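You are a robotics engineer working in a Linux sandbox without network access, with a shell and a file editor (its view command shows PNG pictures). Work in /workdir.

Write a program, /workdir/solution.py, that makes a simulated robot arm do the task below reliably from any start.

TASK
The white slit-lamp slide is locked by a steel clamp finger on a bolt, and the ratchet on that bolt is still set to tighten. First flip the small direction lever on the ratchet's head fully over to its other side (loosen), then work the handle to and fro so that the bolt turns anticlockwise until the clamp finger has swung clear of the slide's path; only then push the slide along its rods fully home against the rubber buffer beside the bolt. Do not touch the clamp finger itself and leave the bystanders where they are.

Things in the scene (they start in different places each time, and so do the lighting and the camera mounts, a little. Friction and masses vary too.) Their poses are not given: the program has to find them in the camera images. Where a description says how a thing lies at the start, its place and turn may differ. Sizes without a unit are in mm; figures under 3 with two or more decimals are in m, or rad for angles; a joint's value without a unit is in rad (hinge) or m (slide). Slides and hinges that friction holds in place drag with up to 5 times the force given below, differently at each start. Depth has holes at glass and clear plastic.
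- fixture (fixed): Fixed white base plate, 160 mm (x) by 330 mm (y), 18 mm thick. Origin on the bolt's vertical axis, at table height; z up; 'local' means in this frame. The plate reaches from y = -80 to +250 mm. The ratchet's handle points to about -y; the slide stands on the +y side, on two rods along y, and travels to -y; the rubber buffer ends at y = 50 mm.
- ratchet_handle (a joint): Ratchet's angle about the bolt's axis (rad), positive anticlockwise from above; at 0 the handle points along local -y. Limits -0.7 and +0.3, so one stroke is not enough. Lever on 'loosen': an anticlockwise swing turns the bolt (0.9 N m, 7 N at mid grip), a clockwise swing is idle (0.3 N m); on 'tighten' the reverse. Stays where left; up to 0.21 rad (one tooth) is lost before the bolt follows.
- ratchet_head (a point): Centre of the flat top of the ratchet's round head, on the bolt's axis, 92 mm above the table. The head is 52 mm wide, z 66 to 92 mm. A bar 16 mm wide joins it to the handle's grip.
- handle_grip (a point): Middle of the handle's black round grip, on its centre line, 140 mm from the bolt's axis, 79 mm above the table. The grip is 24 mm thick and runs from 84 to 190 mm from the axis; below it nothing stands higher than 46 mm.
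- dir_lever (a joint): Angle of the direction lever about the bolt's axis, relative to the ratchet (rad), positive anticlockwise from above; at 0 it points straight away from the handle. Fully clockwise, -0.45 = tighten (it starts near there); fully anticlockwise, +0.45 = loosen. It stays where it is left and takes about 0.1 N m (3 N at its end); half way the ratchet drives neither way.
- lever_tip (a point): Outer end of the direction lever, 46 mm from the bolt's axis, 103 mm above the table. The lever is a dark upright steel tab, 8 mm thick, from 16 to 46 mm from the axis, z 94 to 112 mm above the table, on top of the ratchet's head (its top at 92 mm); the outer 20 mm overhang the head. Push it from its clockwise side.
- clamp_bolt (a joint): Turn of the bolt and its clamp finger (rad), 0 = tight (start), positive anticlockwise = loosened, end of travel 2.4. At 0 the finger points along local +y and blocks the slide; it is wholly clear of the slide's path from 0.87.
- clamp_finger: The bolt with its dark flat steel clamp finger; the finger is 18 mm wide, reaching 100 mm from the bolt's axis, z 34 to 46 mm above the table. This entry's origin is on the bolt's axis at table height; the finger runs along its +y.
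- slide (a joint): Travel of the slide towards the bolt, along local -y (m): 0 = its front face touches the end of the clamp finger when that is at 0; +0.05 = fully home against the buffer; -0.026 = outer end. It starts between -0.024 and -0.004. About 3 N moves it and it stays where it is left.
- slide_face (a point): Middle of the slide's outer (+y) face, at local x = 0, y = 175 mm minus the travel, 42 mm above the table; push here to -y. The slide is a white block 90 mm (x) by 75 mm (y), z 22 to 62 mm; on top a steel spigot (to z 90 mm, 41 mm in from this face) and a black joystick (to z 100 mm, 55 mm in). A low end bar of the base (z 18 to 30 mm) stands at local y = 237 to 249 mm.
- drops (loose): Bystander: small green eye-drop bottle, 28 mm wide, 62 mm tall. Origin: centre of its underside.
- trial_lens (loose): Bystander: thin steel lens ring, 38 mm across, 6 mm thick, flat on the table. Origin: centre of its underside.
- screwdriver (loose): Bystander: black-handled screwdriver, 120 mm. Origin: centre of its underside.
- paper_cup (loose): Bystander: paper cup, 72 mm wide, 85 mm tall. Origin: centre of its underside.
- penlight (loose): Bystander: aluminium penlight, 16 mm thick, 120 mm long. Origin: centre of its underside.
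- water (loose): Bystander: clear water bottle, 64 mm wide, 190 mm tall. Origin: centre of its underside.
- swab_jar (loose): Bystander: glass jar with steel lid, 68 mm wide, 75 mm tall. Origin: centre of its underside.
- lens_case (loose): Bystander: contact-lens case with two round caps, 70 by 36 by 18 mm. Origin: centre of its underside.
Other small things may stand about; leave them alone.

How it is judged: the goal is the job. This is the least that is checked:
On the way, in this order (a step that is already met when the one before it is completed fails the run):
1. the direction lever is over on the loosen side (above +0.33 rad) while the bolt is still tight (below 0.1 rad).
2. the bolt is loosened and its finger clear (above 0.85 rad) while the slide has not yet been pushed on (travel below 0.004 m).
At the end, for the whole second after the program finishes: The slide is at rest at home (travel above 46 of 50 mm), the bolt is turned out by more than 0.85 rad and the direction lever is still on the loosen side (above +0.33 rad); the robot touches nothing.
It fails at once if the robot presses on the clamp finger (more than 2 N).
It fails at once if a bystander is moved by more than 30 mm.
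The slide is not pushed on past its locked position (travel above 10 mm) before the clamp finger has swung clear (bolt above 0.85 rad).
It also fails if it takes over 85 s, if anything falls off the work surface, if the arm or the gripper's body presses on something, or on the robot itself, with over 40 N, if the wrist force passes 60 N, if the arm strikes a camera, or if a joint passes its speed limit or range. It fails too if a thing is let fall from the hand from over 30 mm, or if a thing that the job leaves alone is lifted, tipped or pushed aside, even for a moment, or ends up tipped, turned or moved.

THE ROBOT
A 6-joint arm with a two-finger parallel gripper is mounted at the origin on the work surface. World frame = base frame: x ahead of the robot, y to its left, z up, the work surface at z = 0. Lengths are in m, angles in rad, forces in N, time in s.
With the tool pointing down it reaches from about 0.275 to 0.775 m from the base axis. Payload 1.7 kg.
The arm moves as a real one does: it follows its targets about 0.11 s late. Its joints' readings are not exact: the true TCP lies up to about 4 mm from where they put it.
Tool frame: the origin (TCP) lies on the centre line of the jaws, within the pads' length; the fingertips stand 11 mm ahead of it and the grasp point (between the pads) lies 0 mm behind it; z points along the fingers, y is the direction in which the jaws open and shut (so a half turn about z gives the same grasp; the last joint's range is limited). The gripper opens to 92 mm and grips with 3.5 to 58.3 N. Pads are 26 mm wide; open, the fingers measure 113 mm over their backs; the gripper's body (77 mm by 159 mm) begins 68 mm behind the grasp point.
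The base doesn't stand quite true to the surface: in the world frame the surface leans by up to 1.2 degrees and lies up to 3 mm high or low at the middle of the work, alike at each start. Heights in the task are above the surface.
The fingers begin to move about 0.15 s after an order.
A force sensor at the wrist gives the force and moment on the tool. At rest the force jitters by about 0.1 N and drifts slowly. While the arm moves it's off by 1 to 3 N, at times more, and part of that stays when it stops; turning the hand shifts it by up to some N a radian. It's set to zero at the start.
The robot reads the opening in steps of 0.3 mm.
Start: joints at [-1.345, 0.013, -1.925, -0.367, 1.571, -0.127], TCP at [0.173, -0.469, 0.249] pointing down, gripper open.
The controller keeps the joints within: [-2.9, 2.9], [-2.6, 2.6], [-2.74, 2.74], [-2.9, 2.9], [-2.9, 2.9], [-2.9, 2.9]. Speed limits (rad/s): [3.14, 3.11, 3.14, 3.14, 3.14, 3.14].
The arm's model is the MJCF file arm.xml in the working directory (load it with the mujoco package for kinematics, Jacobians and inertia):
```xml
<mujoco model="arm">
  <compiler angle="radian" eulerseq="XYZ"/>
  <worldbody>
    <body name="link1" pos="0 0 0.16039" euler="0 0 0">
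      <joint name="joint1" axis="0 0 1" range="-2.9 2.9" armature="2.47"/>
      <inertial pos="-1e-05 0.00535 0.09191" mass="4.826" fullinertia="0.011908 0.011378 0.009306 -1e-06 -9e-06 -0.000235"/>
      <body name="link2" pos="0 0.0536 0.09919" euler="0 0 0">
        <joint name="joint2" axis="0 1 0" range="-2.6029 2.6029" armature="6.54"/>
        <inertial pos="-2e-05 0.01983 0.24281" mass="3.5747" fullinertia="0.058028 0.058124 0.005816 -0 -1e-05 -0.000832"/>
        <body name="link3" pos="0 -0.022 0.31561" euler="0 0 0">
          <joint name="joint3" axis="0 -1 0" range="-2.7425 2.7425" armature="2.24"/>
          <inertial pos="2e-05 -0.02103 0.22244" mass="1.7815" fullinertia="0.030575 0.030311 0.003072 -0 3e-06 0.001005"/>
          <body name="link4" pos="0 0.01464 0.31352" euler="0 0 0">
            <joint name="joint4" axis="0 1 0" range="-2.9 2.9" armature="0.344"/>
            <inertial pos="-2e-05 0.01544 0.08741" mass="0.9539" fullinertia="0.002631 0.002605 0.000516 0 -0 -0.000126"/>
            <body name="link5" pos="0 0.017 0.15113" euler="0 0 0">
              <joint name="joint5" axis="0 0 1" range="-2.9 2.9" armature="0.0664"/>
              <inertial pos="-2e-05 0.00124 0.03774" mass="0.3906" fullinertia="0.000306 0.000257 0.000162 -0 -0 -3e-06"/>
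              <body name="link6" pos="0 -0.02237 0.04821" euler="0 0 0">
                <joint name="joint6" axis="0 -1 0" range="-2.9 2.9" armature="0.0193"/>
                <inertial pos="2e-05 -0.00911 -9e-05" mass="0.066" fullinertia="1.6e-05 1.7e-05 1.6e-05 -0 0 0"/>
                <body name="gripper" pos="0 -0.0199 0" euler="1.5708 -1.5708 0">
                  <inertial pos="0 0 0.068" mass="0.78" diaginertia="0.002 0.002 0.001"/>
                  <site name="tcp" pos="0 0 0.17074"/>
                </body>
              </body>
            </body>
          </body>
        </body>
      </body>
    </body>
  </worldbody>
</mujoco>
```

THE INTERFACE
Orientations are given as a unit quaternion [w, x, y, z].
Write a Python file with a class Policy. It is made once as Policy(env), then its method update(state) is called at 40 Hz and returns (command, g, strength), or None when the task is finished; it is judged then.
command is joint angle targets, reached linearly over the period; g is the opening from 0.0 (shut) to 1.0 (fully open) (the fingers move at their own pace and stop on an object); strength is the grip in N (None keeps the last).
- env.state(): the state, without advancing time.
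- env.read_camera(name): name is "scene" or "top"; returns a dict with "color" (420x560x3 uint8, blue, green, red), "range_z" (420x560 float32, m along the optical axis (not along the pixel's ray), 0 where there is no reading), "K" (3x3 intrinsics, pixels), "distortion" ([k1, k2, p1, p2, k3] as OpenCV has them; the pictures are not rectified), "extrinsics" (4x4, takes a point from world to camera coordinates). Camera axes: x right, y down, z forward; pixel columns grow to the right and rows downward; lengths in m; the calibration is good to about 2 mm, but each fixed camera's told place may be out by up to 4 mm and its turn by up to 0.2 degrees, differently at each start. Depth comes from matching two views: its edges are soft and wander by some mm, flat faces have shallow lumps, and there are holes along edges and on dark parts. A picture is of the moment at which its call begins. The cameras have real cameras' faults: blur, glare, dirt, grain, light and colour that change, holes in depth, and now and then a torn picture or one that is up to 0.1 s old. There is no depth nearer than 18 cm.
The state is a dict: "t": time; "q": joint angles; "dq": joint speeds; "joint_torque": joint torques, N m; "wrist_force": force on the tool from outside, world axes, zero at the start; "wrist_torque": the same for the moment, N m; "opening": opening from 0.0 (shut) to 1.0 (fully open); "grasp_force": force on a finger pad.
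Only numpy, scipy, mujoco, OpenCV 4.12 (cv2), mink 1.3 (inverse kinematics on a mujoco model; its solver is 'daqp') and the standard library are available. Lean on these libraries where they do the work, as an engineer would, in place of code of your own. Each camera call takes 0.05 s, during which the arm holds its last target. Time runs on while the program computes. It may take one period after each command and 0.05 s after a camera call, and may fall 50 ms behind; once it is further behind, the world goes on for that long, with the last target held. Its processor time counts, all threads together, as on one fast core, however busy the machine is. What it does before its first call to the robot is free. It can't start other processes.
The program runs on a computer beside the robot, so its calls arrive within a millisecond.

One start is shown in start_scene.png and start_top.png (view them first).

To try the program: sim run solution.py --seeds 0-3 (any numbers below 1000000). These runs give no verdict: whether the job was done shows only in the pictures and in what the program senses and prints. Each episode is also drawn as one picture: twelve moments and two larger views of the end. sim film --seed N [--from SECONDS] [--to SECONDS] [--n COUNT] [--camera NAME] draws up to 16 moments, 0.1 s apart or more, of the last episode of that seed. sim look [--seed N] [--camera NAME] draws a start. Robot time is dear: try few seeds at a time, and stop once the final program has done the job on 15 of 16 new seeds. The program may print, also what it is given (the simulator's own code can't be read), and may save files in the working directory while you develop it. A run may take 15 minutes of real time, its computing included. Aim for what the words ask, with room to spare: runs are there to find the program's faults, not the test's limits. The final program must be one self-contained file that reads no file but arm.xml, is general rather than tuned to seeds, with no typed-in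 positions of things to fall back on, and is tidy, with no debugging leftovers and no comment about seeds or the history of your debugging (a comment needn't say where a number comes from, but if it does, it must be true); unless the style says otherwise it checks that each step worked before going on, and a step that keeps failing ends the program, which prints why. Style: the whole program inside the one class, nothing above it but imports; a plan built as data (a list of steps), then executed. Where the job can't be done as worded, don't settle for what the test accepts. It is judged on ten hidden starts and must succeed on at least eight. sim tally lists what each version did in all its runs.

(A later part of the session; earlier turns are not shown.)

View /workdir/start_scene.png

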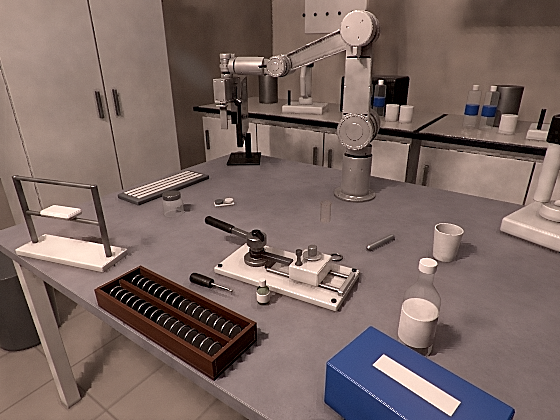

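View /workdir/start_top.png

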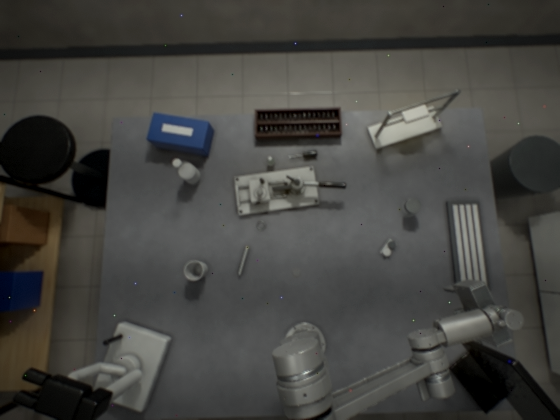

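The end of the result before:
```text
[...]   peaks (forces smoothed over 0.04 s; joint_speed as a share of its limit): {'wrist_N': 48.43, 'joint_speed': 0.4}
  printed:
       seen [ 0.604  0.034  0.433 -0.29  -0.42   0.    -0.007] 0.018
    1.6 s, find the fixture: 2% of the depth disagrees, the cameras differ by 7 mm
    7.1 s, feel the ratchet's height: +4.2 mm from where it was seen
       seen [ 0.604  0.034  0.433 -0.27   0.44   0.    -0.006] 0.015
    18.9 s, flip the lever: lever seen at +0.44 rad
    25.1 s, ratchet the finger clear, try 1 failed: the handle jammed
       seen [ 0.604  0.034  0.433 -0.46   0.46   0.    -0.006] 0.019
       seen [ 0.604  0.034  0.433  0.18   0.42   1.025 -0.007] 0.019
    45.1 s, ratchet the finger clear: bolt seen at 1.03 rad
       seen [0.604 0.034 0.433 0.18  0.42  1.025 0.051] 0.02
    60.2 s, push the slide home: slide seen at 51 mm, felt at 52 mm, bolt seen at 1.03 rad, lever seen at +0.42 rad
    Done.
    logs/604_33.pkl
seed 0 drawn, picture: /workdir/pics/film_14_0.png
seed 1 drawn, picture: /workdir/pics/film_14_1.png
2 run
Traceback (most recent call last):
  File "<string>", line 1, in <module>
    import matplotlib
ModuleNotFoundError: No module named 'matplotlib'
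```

```bash
cd /workdir; cat > pl.py <<'E'
import pickle,sys,numpy as np,cv2
rows=[]
for f in sys.argv[1:]:
    L,_=pickle.load(open(f,'rb')); im=np.full((450,1800,3),255,np.uint8); X=(L[:,0]*1800/65).astype(int)
    for v in range(-40,50,10): cv2.line(im,(0,225-v*5),(1800,225-v*5),(220,)*3); cv2.putText(im,str(v),(0,225-v*5),0,.4,(0,0,0))
    for t in range(0,65,5): cv2.line(im,(t*1800//65,0),(t*1800//65,450),(220,)*3); cv2.putText(im,str(t),(t*1800//65,445),0,.4,(0,0,0))
    for y,c in((L[:,8],(0,0,255)),(L[:,9],(0,160,0)),(L[:,10],(255,0,0)),(L[:,4]*30,(0,0,0)),(L[:,11]*92-60,(200,0,200)),(L[:,12],(0,180,220))):
        cv2.polylines(im,[np.c_[X,225-y*5].astype(np.int32)],False,c)
    rows.append(im)
cv2.imwrite('pics/p.png',np.vstack(rows))
E
python pl.py logs/554_-24.pkl logs/604_33.pkl
```

View /workdir/pics/p.png

View /workdir/pics/film_14_1.png

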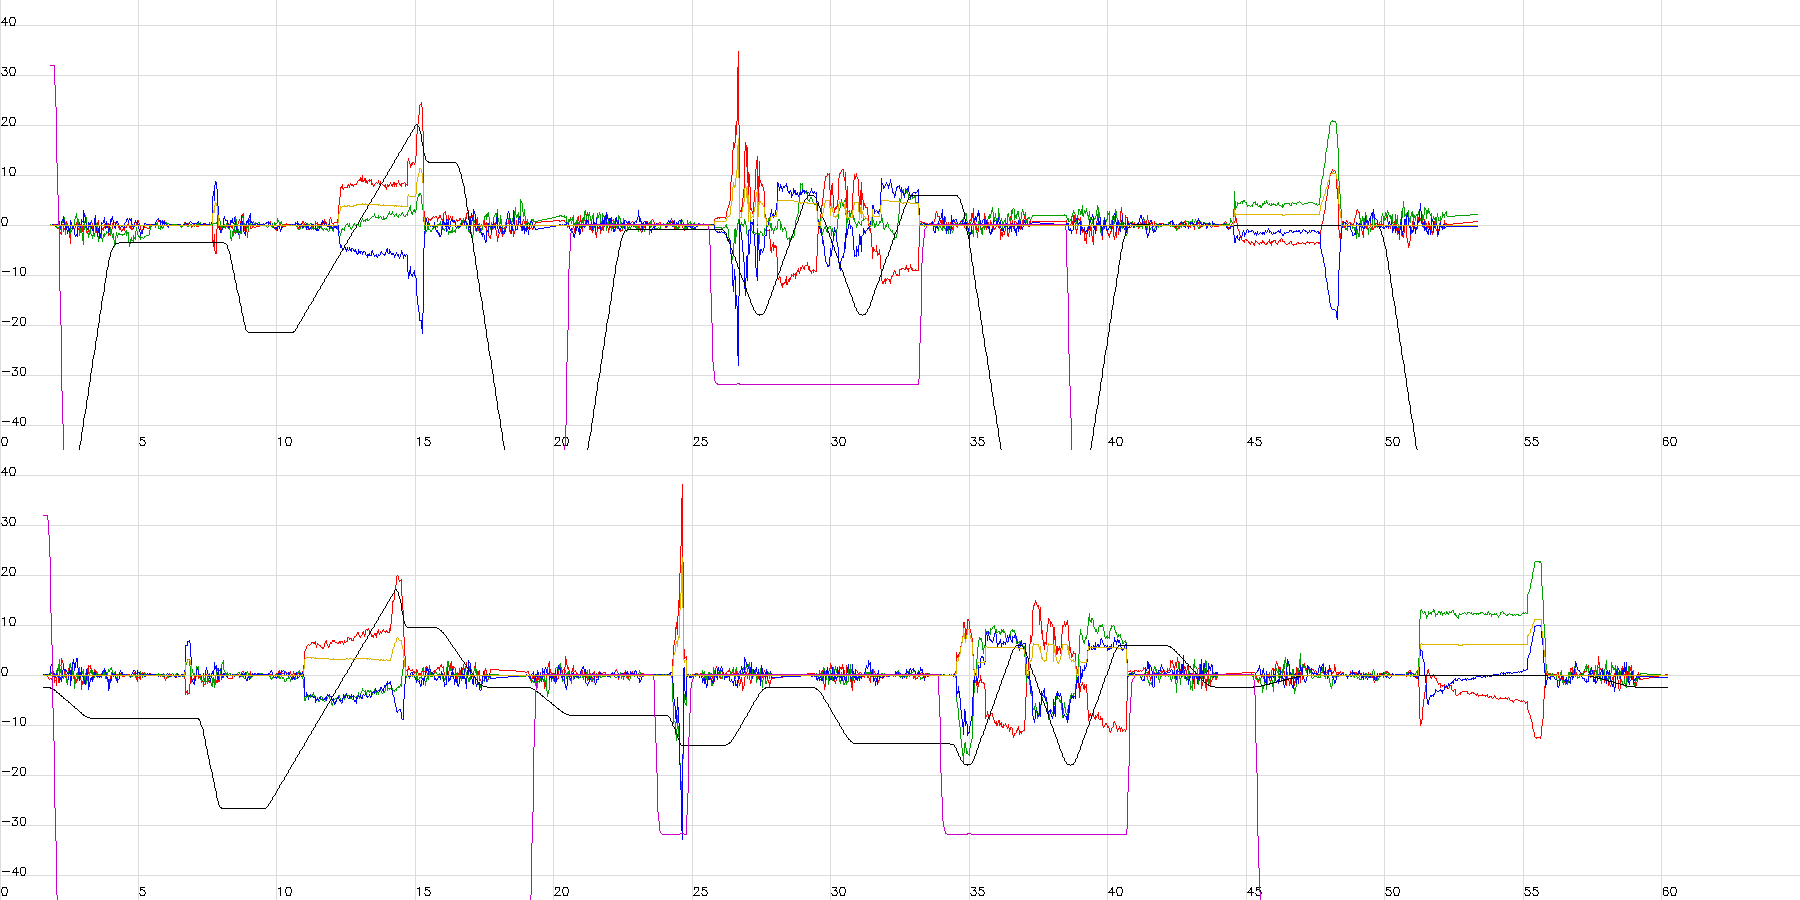

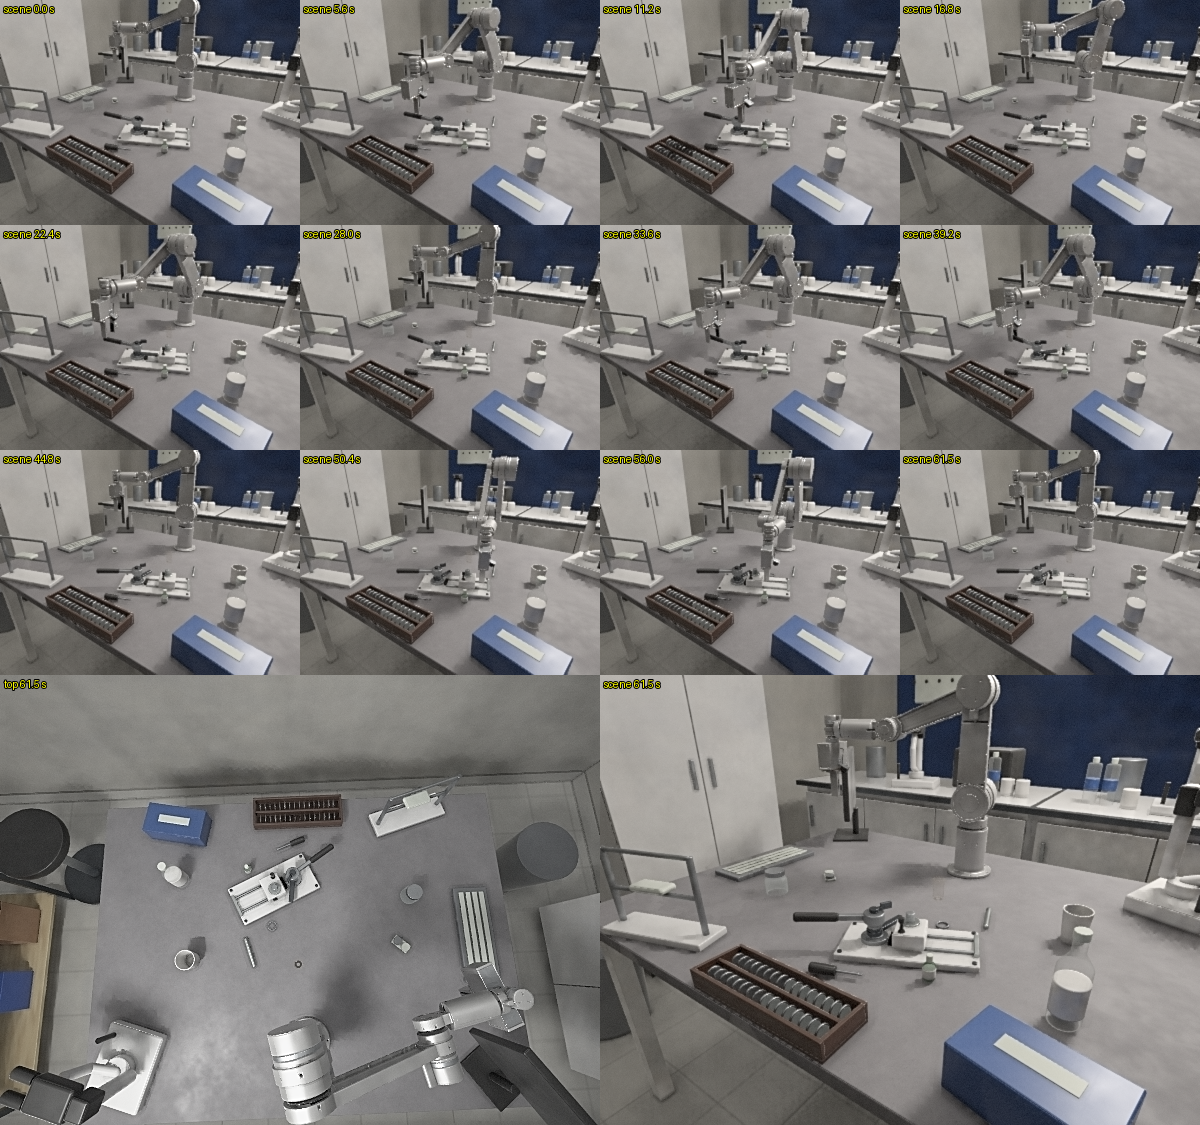

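```bash
cd /workdir; cat > p2.py <<'E'
import pickle,sys,numpy as np,cv2
rows=[]
for a in sys.argv[1:]:
    f,t0,t1=a.split(':');L,_=pickle.load(open(f,'rb')); L=L[(L[:,0]>float(t0))&(L[:,0]<float(t1))]
    h=np.arctan2(L[:,5],-L[:,6]); Ft=L[:,8]*np.cos(h)+L[:,9]*np.sin(h); Fr=L[:,8]*np.sin(h)-L[:,9]*np.cos(h)
    im=np.full((500,1500,3),255,np.uint8); X=(h+.75)*1400
    for v in range(-40,50,10): cv2.line(im,(0,250-v*5),(1800,250-v*5),(220,)*3); cv2.putText(im,str(v),(0,250-v*5),0,.4,(0,0,0))
    for t in np.arange(-.7,.31,.1): x=int((t+.75)*1400);cv2.line(im,(x,0),(x,500),(220,)*3); cv2.putText(im,'%.1f'%t,(x,495),0,.4,(0,0,0))
    for y,c in((Ft,(0,0,255)),(Fr,(0,160,0)),(L[:,10],(255,0,0)),((L[:,7]-.066)*1e4,(0,0,0))):
        cv2.polylines(im,[np.c_[X,250-y*5].astype(np.int32)],False,c)
    rows.append(im)
    if len(rows)<3:print(np.c_[L[:,0],L[:,4],h,Ft,Fr,L[:,10],L[:,7]*1e3,L[:,12]][:45].round(3))
cv2.imwrite('pics/p.png',np.vstack(rows))
E
python -c "
import numpy as np,sys;np.set_printoptions(suppress=True,linewidth=150);sys.argv=['','logs/554_-24.pkl:26.1:33.2','logs/604_33.pkl:24:25','logs/604_33.pkl:34:41'];exec(open('p2.py').read())"
```

View /workdir/pics/p.png

```text
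[[ 26.117  -0.034  -0.032   1.418   0.526  -1.404  65.391   0.726]
 [ 26.142  -0.038  -0.032   1.606   0.466  -1.585  65.332   0.728]
 [ 26.167  -0.044  -0.032   1.478   0.354  -1.531  65.374   0.73 ]
 [ 26.192  -0.051  -0.032   1.322   0.261  -1.85   65.391   0.768]
 [ 26.217  -0.06   -0.032   1.694  -0.17   -2.076  65.466   0.905]
 [ 26.242  -0.07   -0.034   2.325   0.329  -1.873  65.604   1.197]
 [ 26.267  -0.081  -0.037   3.23    0.361  -3.043  65.699   1.544]
 [ 26.292  -0.093  -0.041   3.473   0.987  -3.035  65.769   1.669]
 [ 26.317  -0.106  -0.048   4.028   1.928  -3.291  65.79    1.692]
 [ 26.342  -0.119  -0.056   4.298   2.869  -2.704  65.822   1.717]
 [ 26.367  -0.131  -0.066   5.545   4.185  -3.307  65.835   2.261]
 [ 26.392  -0.144  -0.077   8.517   5.143  -4.871  65.835   3.252]
 [ 26.417  -0.157  -0.089   9.623   4.841  -6.75   65.843   4.15 ]
 [ 26.442  -0.169  -0.101  11.468   5.691  -8.864  65.858   5.291]
 [ 26.467  -0.182  -0.113  14.005   4.838 -10.876  65.869   6.695]
 [ 26.492  -0.195  -0.125  17.175   4.075 -13.216  65.884   8.497]
 [ 26.517  -0.207  -0.137  15.516  -1.095  -8.972  66.019   7.494]
 [ 26.542  -0.22   -0.15   17.147  -1.822 -11.547  66.075   7.799]
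 [ 26.567  -0.233  -0.161  20.311   0.363 -16.736  66.218   9.01 ]
 [ 26.592  -0.245  -0.173  18.089  -1.902 -14.051  66.222   9.462]
 [ 26.617  -0.258  -0.185  23.01   -3.563 -18.396  66.252  12.286]
 [ 26.642  -0.271  -0.196  27.926  -5.862 -24.387  66.348  14.525]
 [ 26.667  -0.283  -0.208  33.908  -7.473 -28.168  66.354  17.312]
 [ 26.692  -0.296  -0.221   4.936  -3.197  -0.201  66.284   1.778]
 [ 26.717  -0.309  -0.235   2.586  -1.43    0.803  66.3     1.317]
 [ 26.742  -0.321  -0.249   2.613  -0.63   -0.763  66.301   1.448]
 [ 26.767  -0.334  -0.263   2.959  -0.834  -1.844  66.28    1.549]
 [ 26.792  -0.347  -0.277   2.11   -1.125  -1.919  66.323   1.861]
 [ 26.817  -0.359  -0.29    4.483  -1.351  -4.051  66.325   3.046]
 [ 26.842  -0.372  -0.302   5.74   -1.566  -6.441  66.374   4.   ]
 [ 26.867  -0.385  -0.315   8.026  -3.125  -8.285  66.359   5.145]
 [ 26.892  -0.397  -0.327  11.939  -5.278 -11.302  66.408   6.499]
 [ 26.917  -0.41   -0.339  15.311  -6.145 -14.18   66.436   8.045]
 [ 26.942  -0.423  -0.351  14.746  -4.822  -7.352  66.504   7.2  ]
 [ 26.967  -0.435  -0.362  11.515  -2.775  -6.398  66.599   5.482]
 [ 26.992  -0.448  -0.375  15.014  -3.945 -11.036  66.636   7.618]
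 [ 27.017  -0.461  -0.387   2.11    1.932  -1.099  66.666   0.654]
 [ 27.042  -0.473  -0.4    10.252  -2.694  -4.037  66.64    5.805]
 [ 27.067  -0.486  -0.411   9.605  -3.147  -5.61   66.819   3.49 ]
 [ 27.092  -0.499  -0.424   5.137  -1.553  -1.884  66.813   1.892]
 [ 27.117  -0.511  -0.438   2.508  -2.092   0.459  66.699   1.149]
 [ 27.142  -0.524  -0.451   3.283  -0.75    0.553  66.72    1.479]
 [ 27.167  -0.537  -0.464   2.927   0.297   0.136  66.723   1.614]
 [ 27.192  -0.549  -0.477   2.24   -0.159   1.061  66.721   1.596]
 [ 27.217  -0.56   -0.49    3.479  -0.513  -0.468  66.712   1.943]]
[[ 24.025  -0.27   -0.272   0.081  -0.044  -0.037  65.29    0.   ]
 [ 24.05   -0.27   -0.272  -0.02   -0.001  -0.039  65.303   0.   ]
 [ 24.075  -0.27   -0.272  -0.032  -0.031  -0.025  65.277   0.   ]
 [ 24.1    -0.272  -0.272  -0.054   0.064   0.044  65.297   0.   ]
 [ 24.125  -0.274  -0.272   0.032   0.061   0.048  65.29    0.   ]
 [ 24.15   -0.278  -0.272  -0.003  -0.018   0.021  65.311   0.   ]
 [ 24.175  -0.283  -0.272  -0.035  -0.031   0.222  65.24    0.   ]
 [ 24.2    -0.289  -0.271   0.041   0.104   0.473  65.327   0.   ]
 [ 24.225  -0.298  -0.271   0.04   -0.091   0.063  65.379   0.   ]
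 [ 24.25   -0.307  -0.273   0.537   0.38    0.595  65.367   0.   ]
 [ 24.275  -0.318  -0.275   0.809   0.511   0.766  65.335   0.   ]
 [ 24.3    -0.329  -0.279   0.943   0.732   0.275  65.276   0.   ]
 [ 24.325  -0.341  -0.284   8.077   7.737  -3.51   65.318   3.459]
 [ 24.35   -0.352  -0.29    8.847   7.121  -5.884  65.543   4.337]
 [ 24.375  -0.364  -0.297  10.069   6.95   -6.449  65.701   4.845]
 [ 24.4    -0.376  -0.305  11.406   7.847  -8.048  65.816   5.685]
 [ 24.425  -0.388  -0.316  14.02    9.167  -9.595  65.887   6.708]
 [ 24.45   -0.4    -0.327  10.452   5.672  -4.514  65.943   5.782]
 [ 24.475  -0.411  -0.338  10.835   4.855  -5.05   65.965   6.108]
 [ 24.5    -0.423  -0.349  18.141   6.242  -7.504  66.132   7.749]
 [ 24.525  -0.435  -0.361  17.048   7.179 -11.629  66.234   7.477]
 [ 24.55   -0.447  -0.373  21.757   8.366 -15.101  66.235  10.967]
 [ 24.575  -0.459  -0.383  29.091   9.124 -20.668  66.285  14.865]
 [ 24.6    -0.47   -0.394  34.588  10.395 -25.092  66.325  17.817]
 [ 24.625  -0.47   -0.404  40.139  10.772 -29.31   66.322  20.555]
 [ 24.65   -0.47   -0.413  46.339  10.675 -32.91   66.38   23.422]
 [ 24.675  -0.47   -0.426   8.777   2.144   1.161  66.243   3.429]
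 [ 24.7    -0.47   -0.44    4.76    2.16    1.548  66.111   2.573]
 [ 24.725  -0.47   -0.45    5.369   3.178  -1.576  66.192   2.712]
 [ 24.75   -0.47   -0.458   5.796   3.779  -4.964  66.189   2.812]
 [ 24.775  -0.47   -0.463   5.937   3.802  -3.958  66.237   2.83 ]
 [ 24.8    -0.47   -0.466  -0.286  -0.33   -0.543  66.206   0.   ]
 [ 24.825  -0.47   -0.468  -0.297  -0.047  -0.276  66.099   0.   ]
 [ 24.85   -0.47   -0.469  -0.028   0.031  -0.14   66.016   0.   ]
 [ 24.875  -0.47   -0.469  -0.083   0.128   0.027  66.051   0.   ]
 [ 24.9    -0.47   -0.469   0.014   0.06   -0.517  66.007   0.   ]
 [ 24.925  -0.47   -0.469   0.047   0.017  -0.129  65.983   0.   ]
 [ 24.95   -0.47   -0.469  -0.001  -0.094  -0.464  65.968   0.   ]
 [ 24.975  -0.47   -0.469   0.175   0.388  -0.557  66.061   0.   ]]
```

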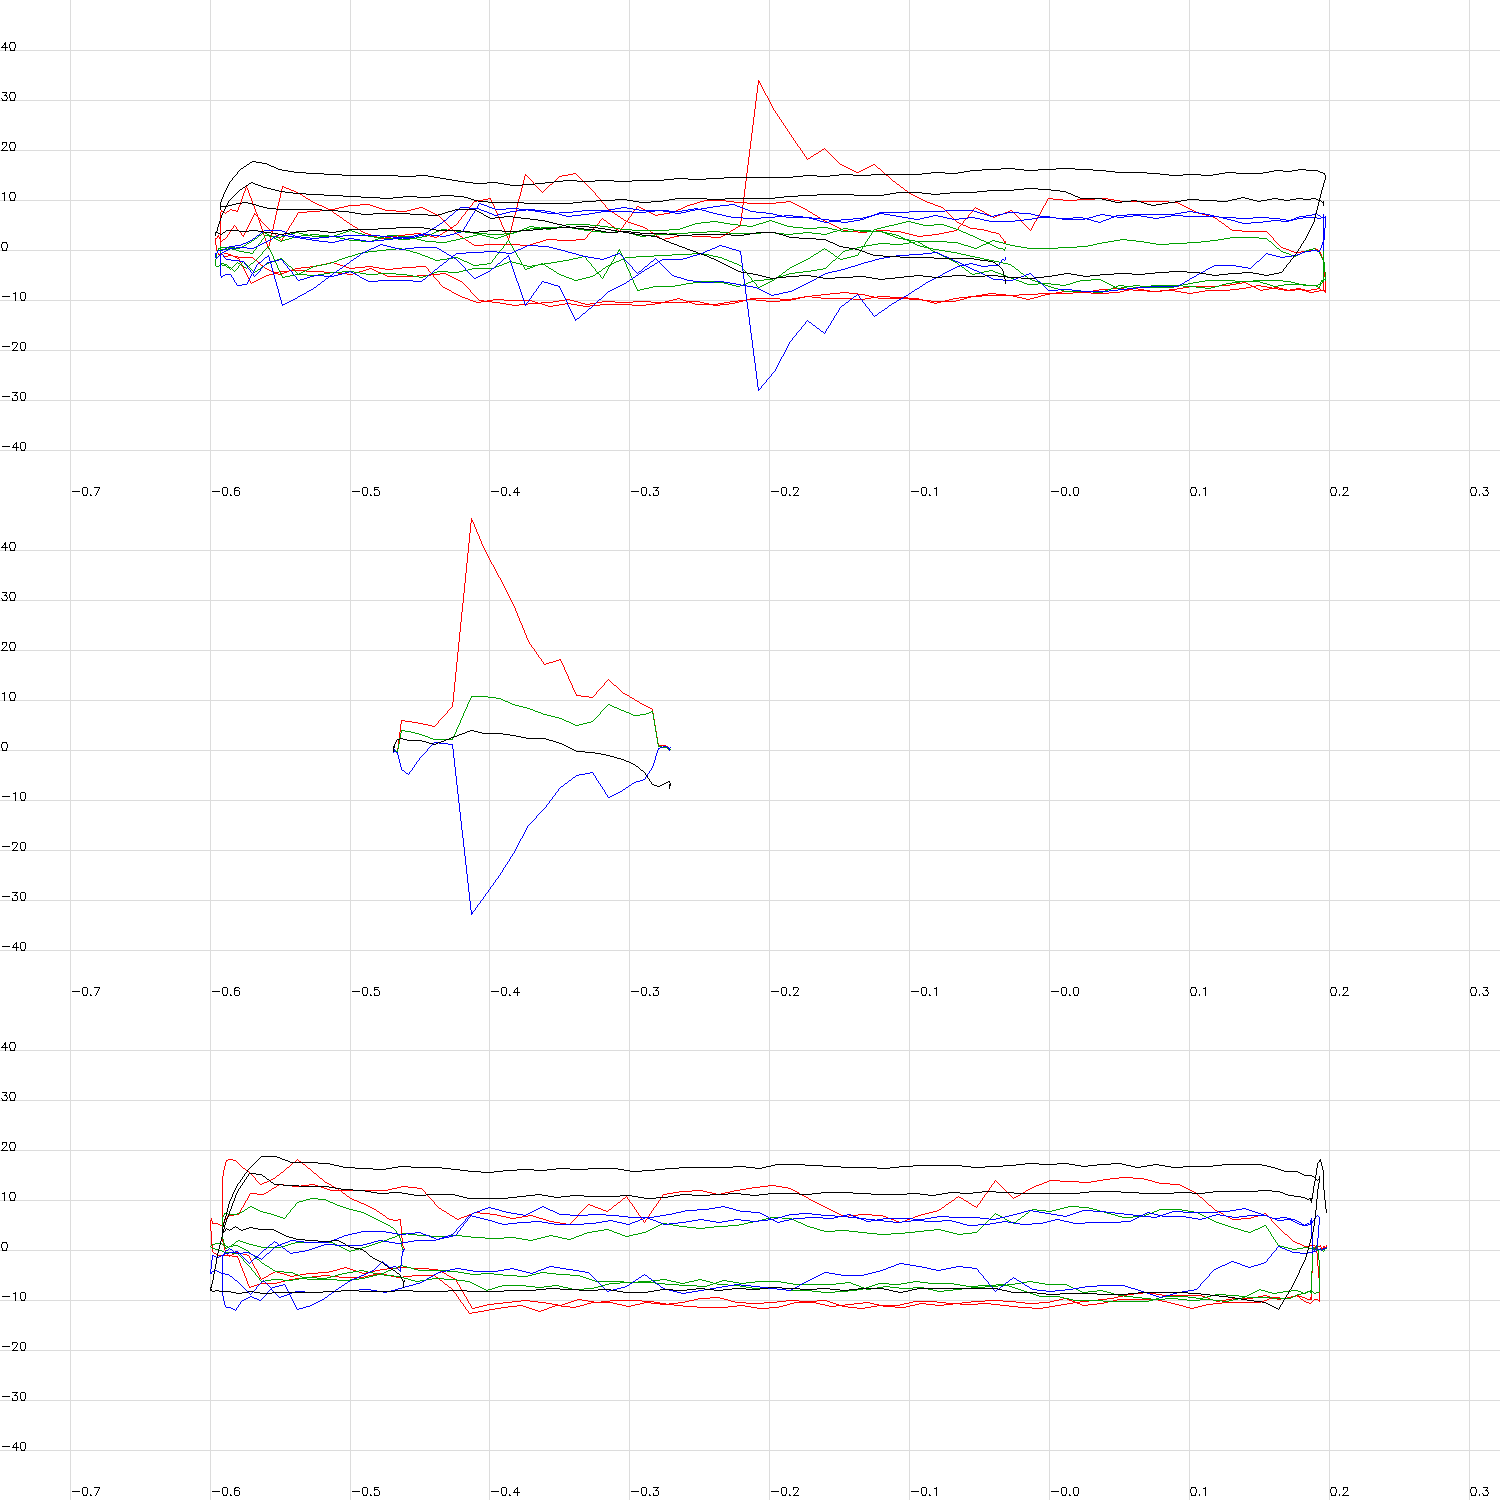

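```bash
cd /workdir; mk(){ cat solution.py tail.txt > $1.py; sed -i "s#logs/%d_%d#logs/$1_%d_%d#" $1.py; cat >> $1.py <<E
    def work_handle(self):
        angle, height = self.seen[self.HANDLE], 0.066
        self.opening = 0.06 / self.FULL_OPENING
        yield from self.approach(self.on_handle(angle, height))
        self.opening = 0.028 / self.FULL_OPENING
        yield from self.wait(0.6)
        for goal,sp in $2:
            j = yield from self.follow(lambda s: self.on_handle(angle + s * (goal - angle), height), 0.3 + abs(goal - angle) / sp, stop_force=45)
            if j: print('jam'); break
            angle = goal
        yield from self.let_go()
        yield from self.look()
    def check_bolt(self): return ''
    def push_slide(self): yield from self.wait(.05)
    def check_slide(self): return ''
E
}
mk ea "[(-.6,.12),(.2,.5),(-.6,.2)]"; mk eb "[(.2,.5),(-.6,.5),(.2,.5),(-.6,.5)]"
sim run ea.py --seeds 1 ; sim run eb.py --seeds 1
python p2.py $(ls logs/ea_*):23:40 $(ls logs/eb_*):23:40 >/dev/null
```

View /workdir/pics/p.png

```text
seed 1: ran (38.92 s, 2.44 s of it while the program computed)
  peaks (forces smoothed over 0.04 s; joint_speed as a share of its limit): {'wrist_N': 20.18, 'joint_speed': 0.45}
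  printed:
       seen [ 0.604  0.034  0.435 -0.29  -0.42   0.    -0.007] 0.018
    2.0 s, find the fixture: 2% of the depth disagrees, the cameras differ by 7 mm
    7.5 s, feel the ratchet's height: +4.2 mm from where it was seen
       seen [ 0.604  0.034  0.435 -0.29   0.46   0.    -0.007] 0.015
    19.2 s, flip the lever: lever seen at +0.46 rad
       seen [ 0.604  0.034  0.435 -0.59   0.46   0.575 -0.007] 0.02
    37.6 s, ratchet the finger clear: 
    37.6 s, push the slide home: 
    Done.
    logs/ea_604_33.pkl
seed 1 drawn, picture: /workdir/pics/film_15_1.png
1 run
seed 1: ran (36.75 s, 2.4 s of it while the program computed)
  peaks (forces smoothed over 0.04 s; joint_speed as a share of its limit): {'wrist_N': 20.24, 'joint_speed': 0.45}
  printed:
       seen [ 0.604  0.034  0.433 -0.29  -0.42   0.    -0.007] 0.018
    1.7 s, find the fixture: 2% of the depth disagrees, the cameras differ by 7 mm
    7.2 s, feel the ratchet's height: +4.2 mm from where it was seen
       seen [ 0.604  0.034  0.433 -0.27   0.44   0.    -0.006] 0.016
    19.1 s, flip the lever: lever seen at +0.44 rad
       seen [ 0.604  0.034  0.433 -0.6    0.5    0.65  -0.007] 0.017
    35.4 s, ratchet the finger clear: 
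    35.5 s, push the slide home: 
    Done.
    logs/eb_604_33.pkl
seed 1 drawn, picture: /workdir/pics/film_16_1.png
1 run
```

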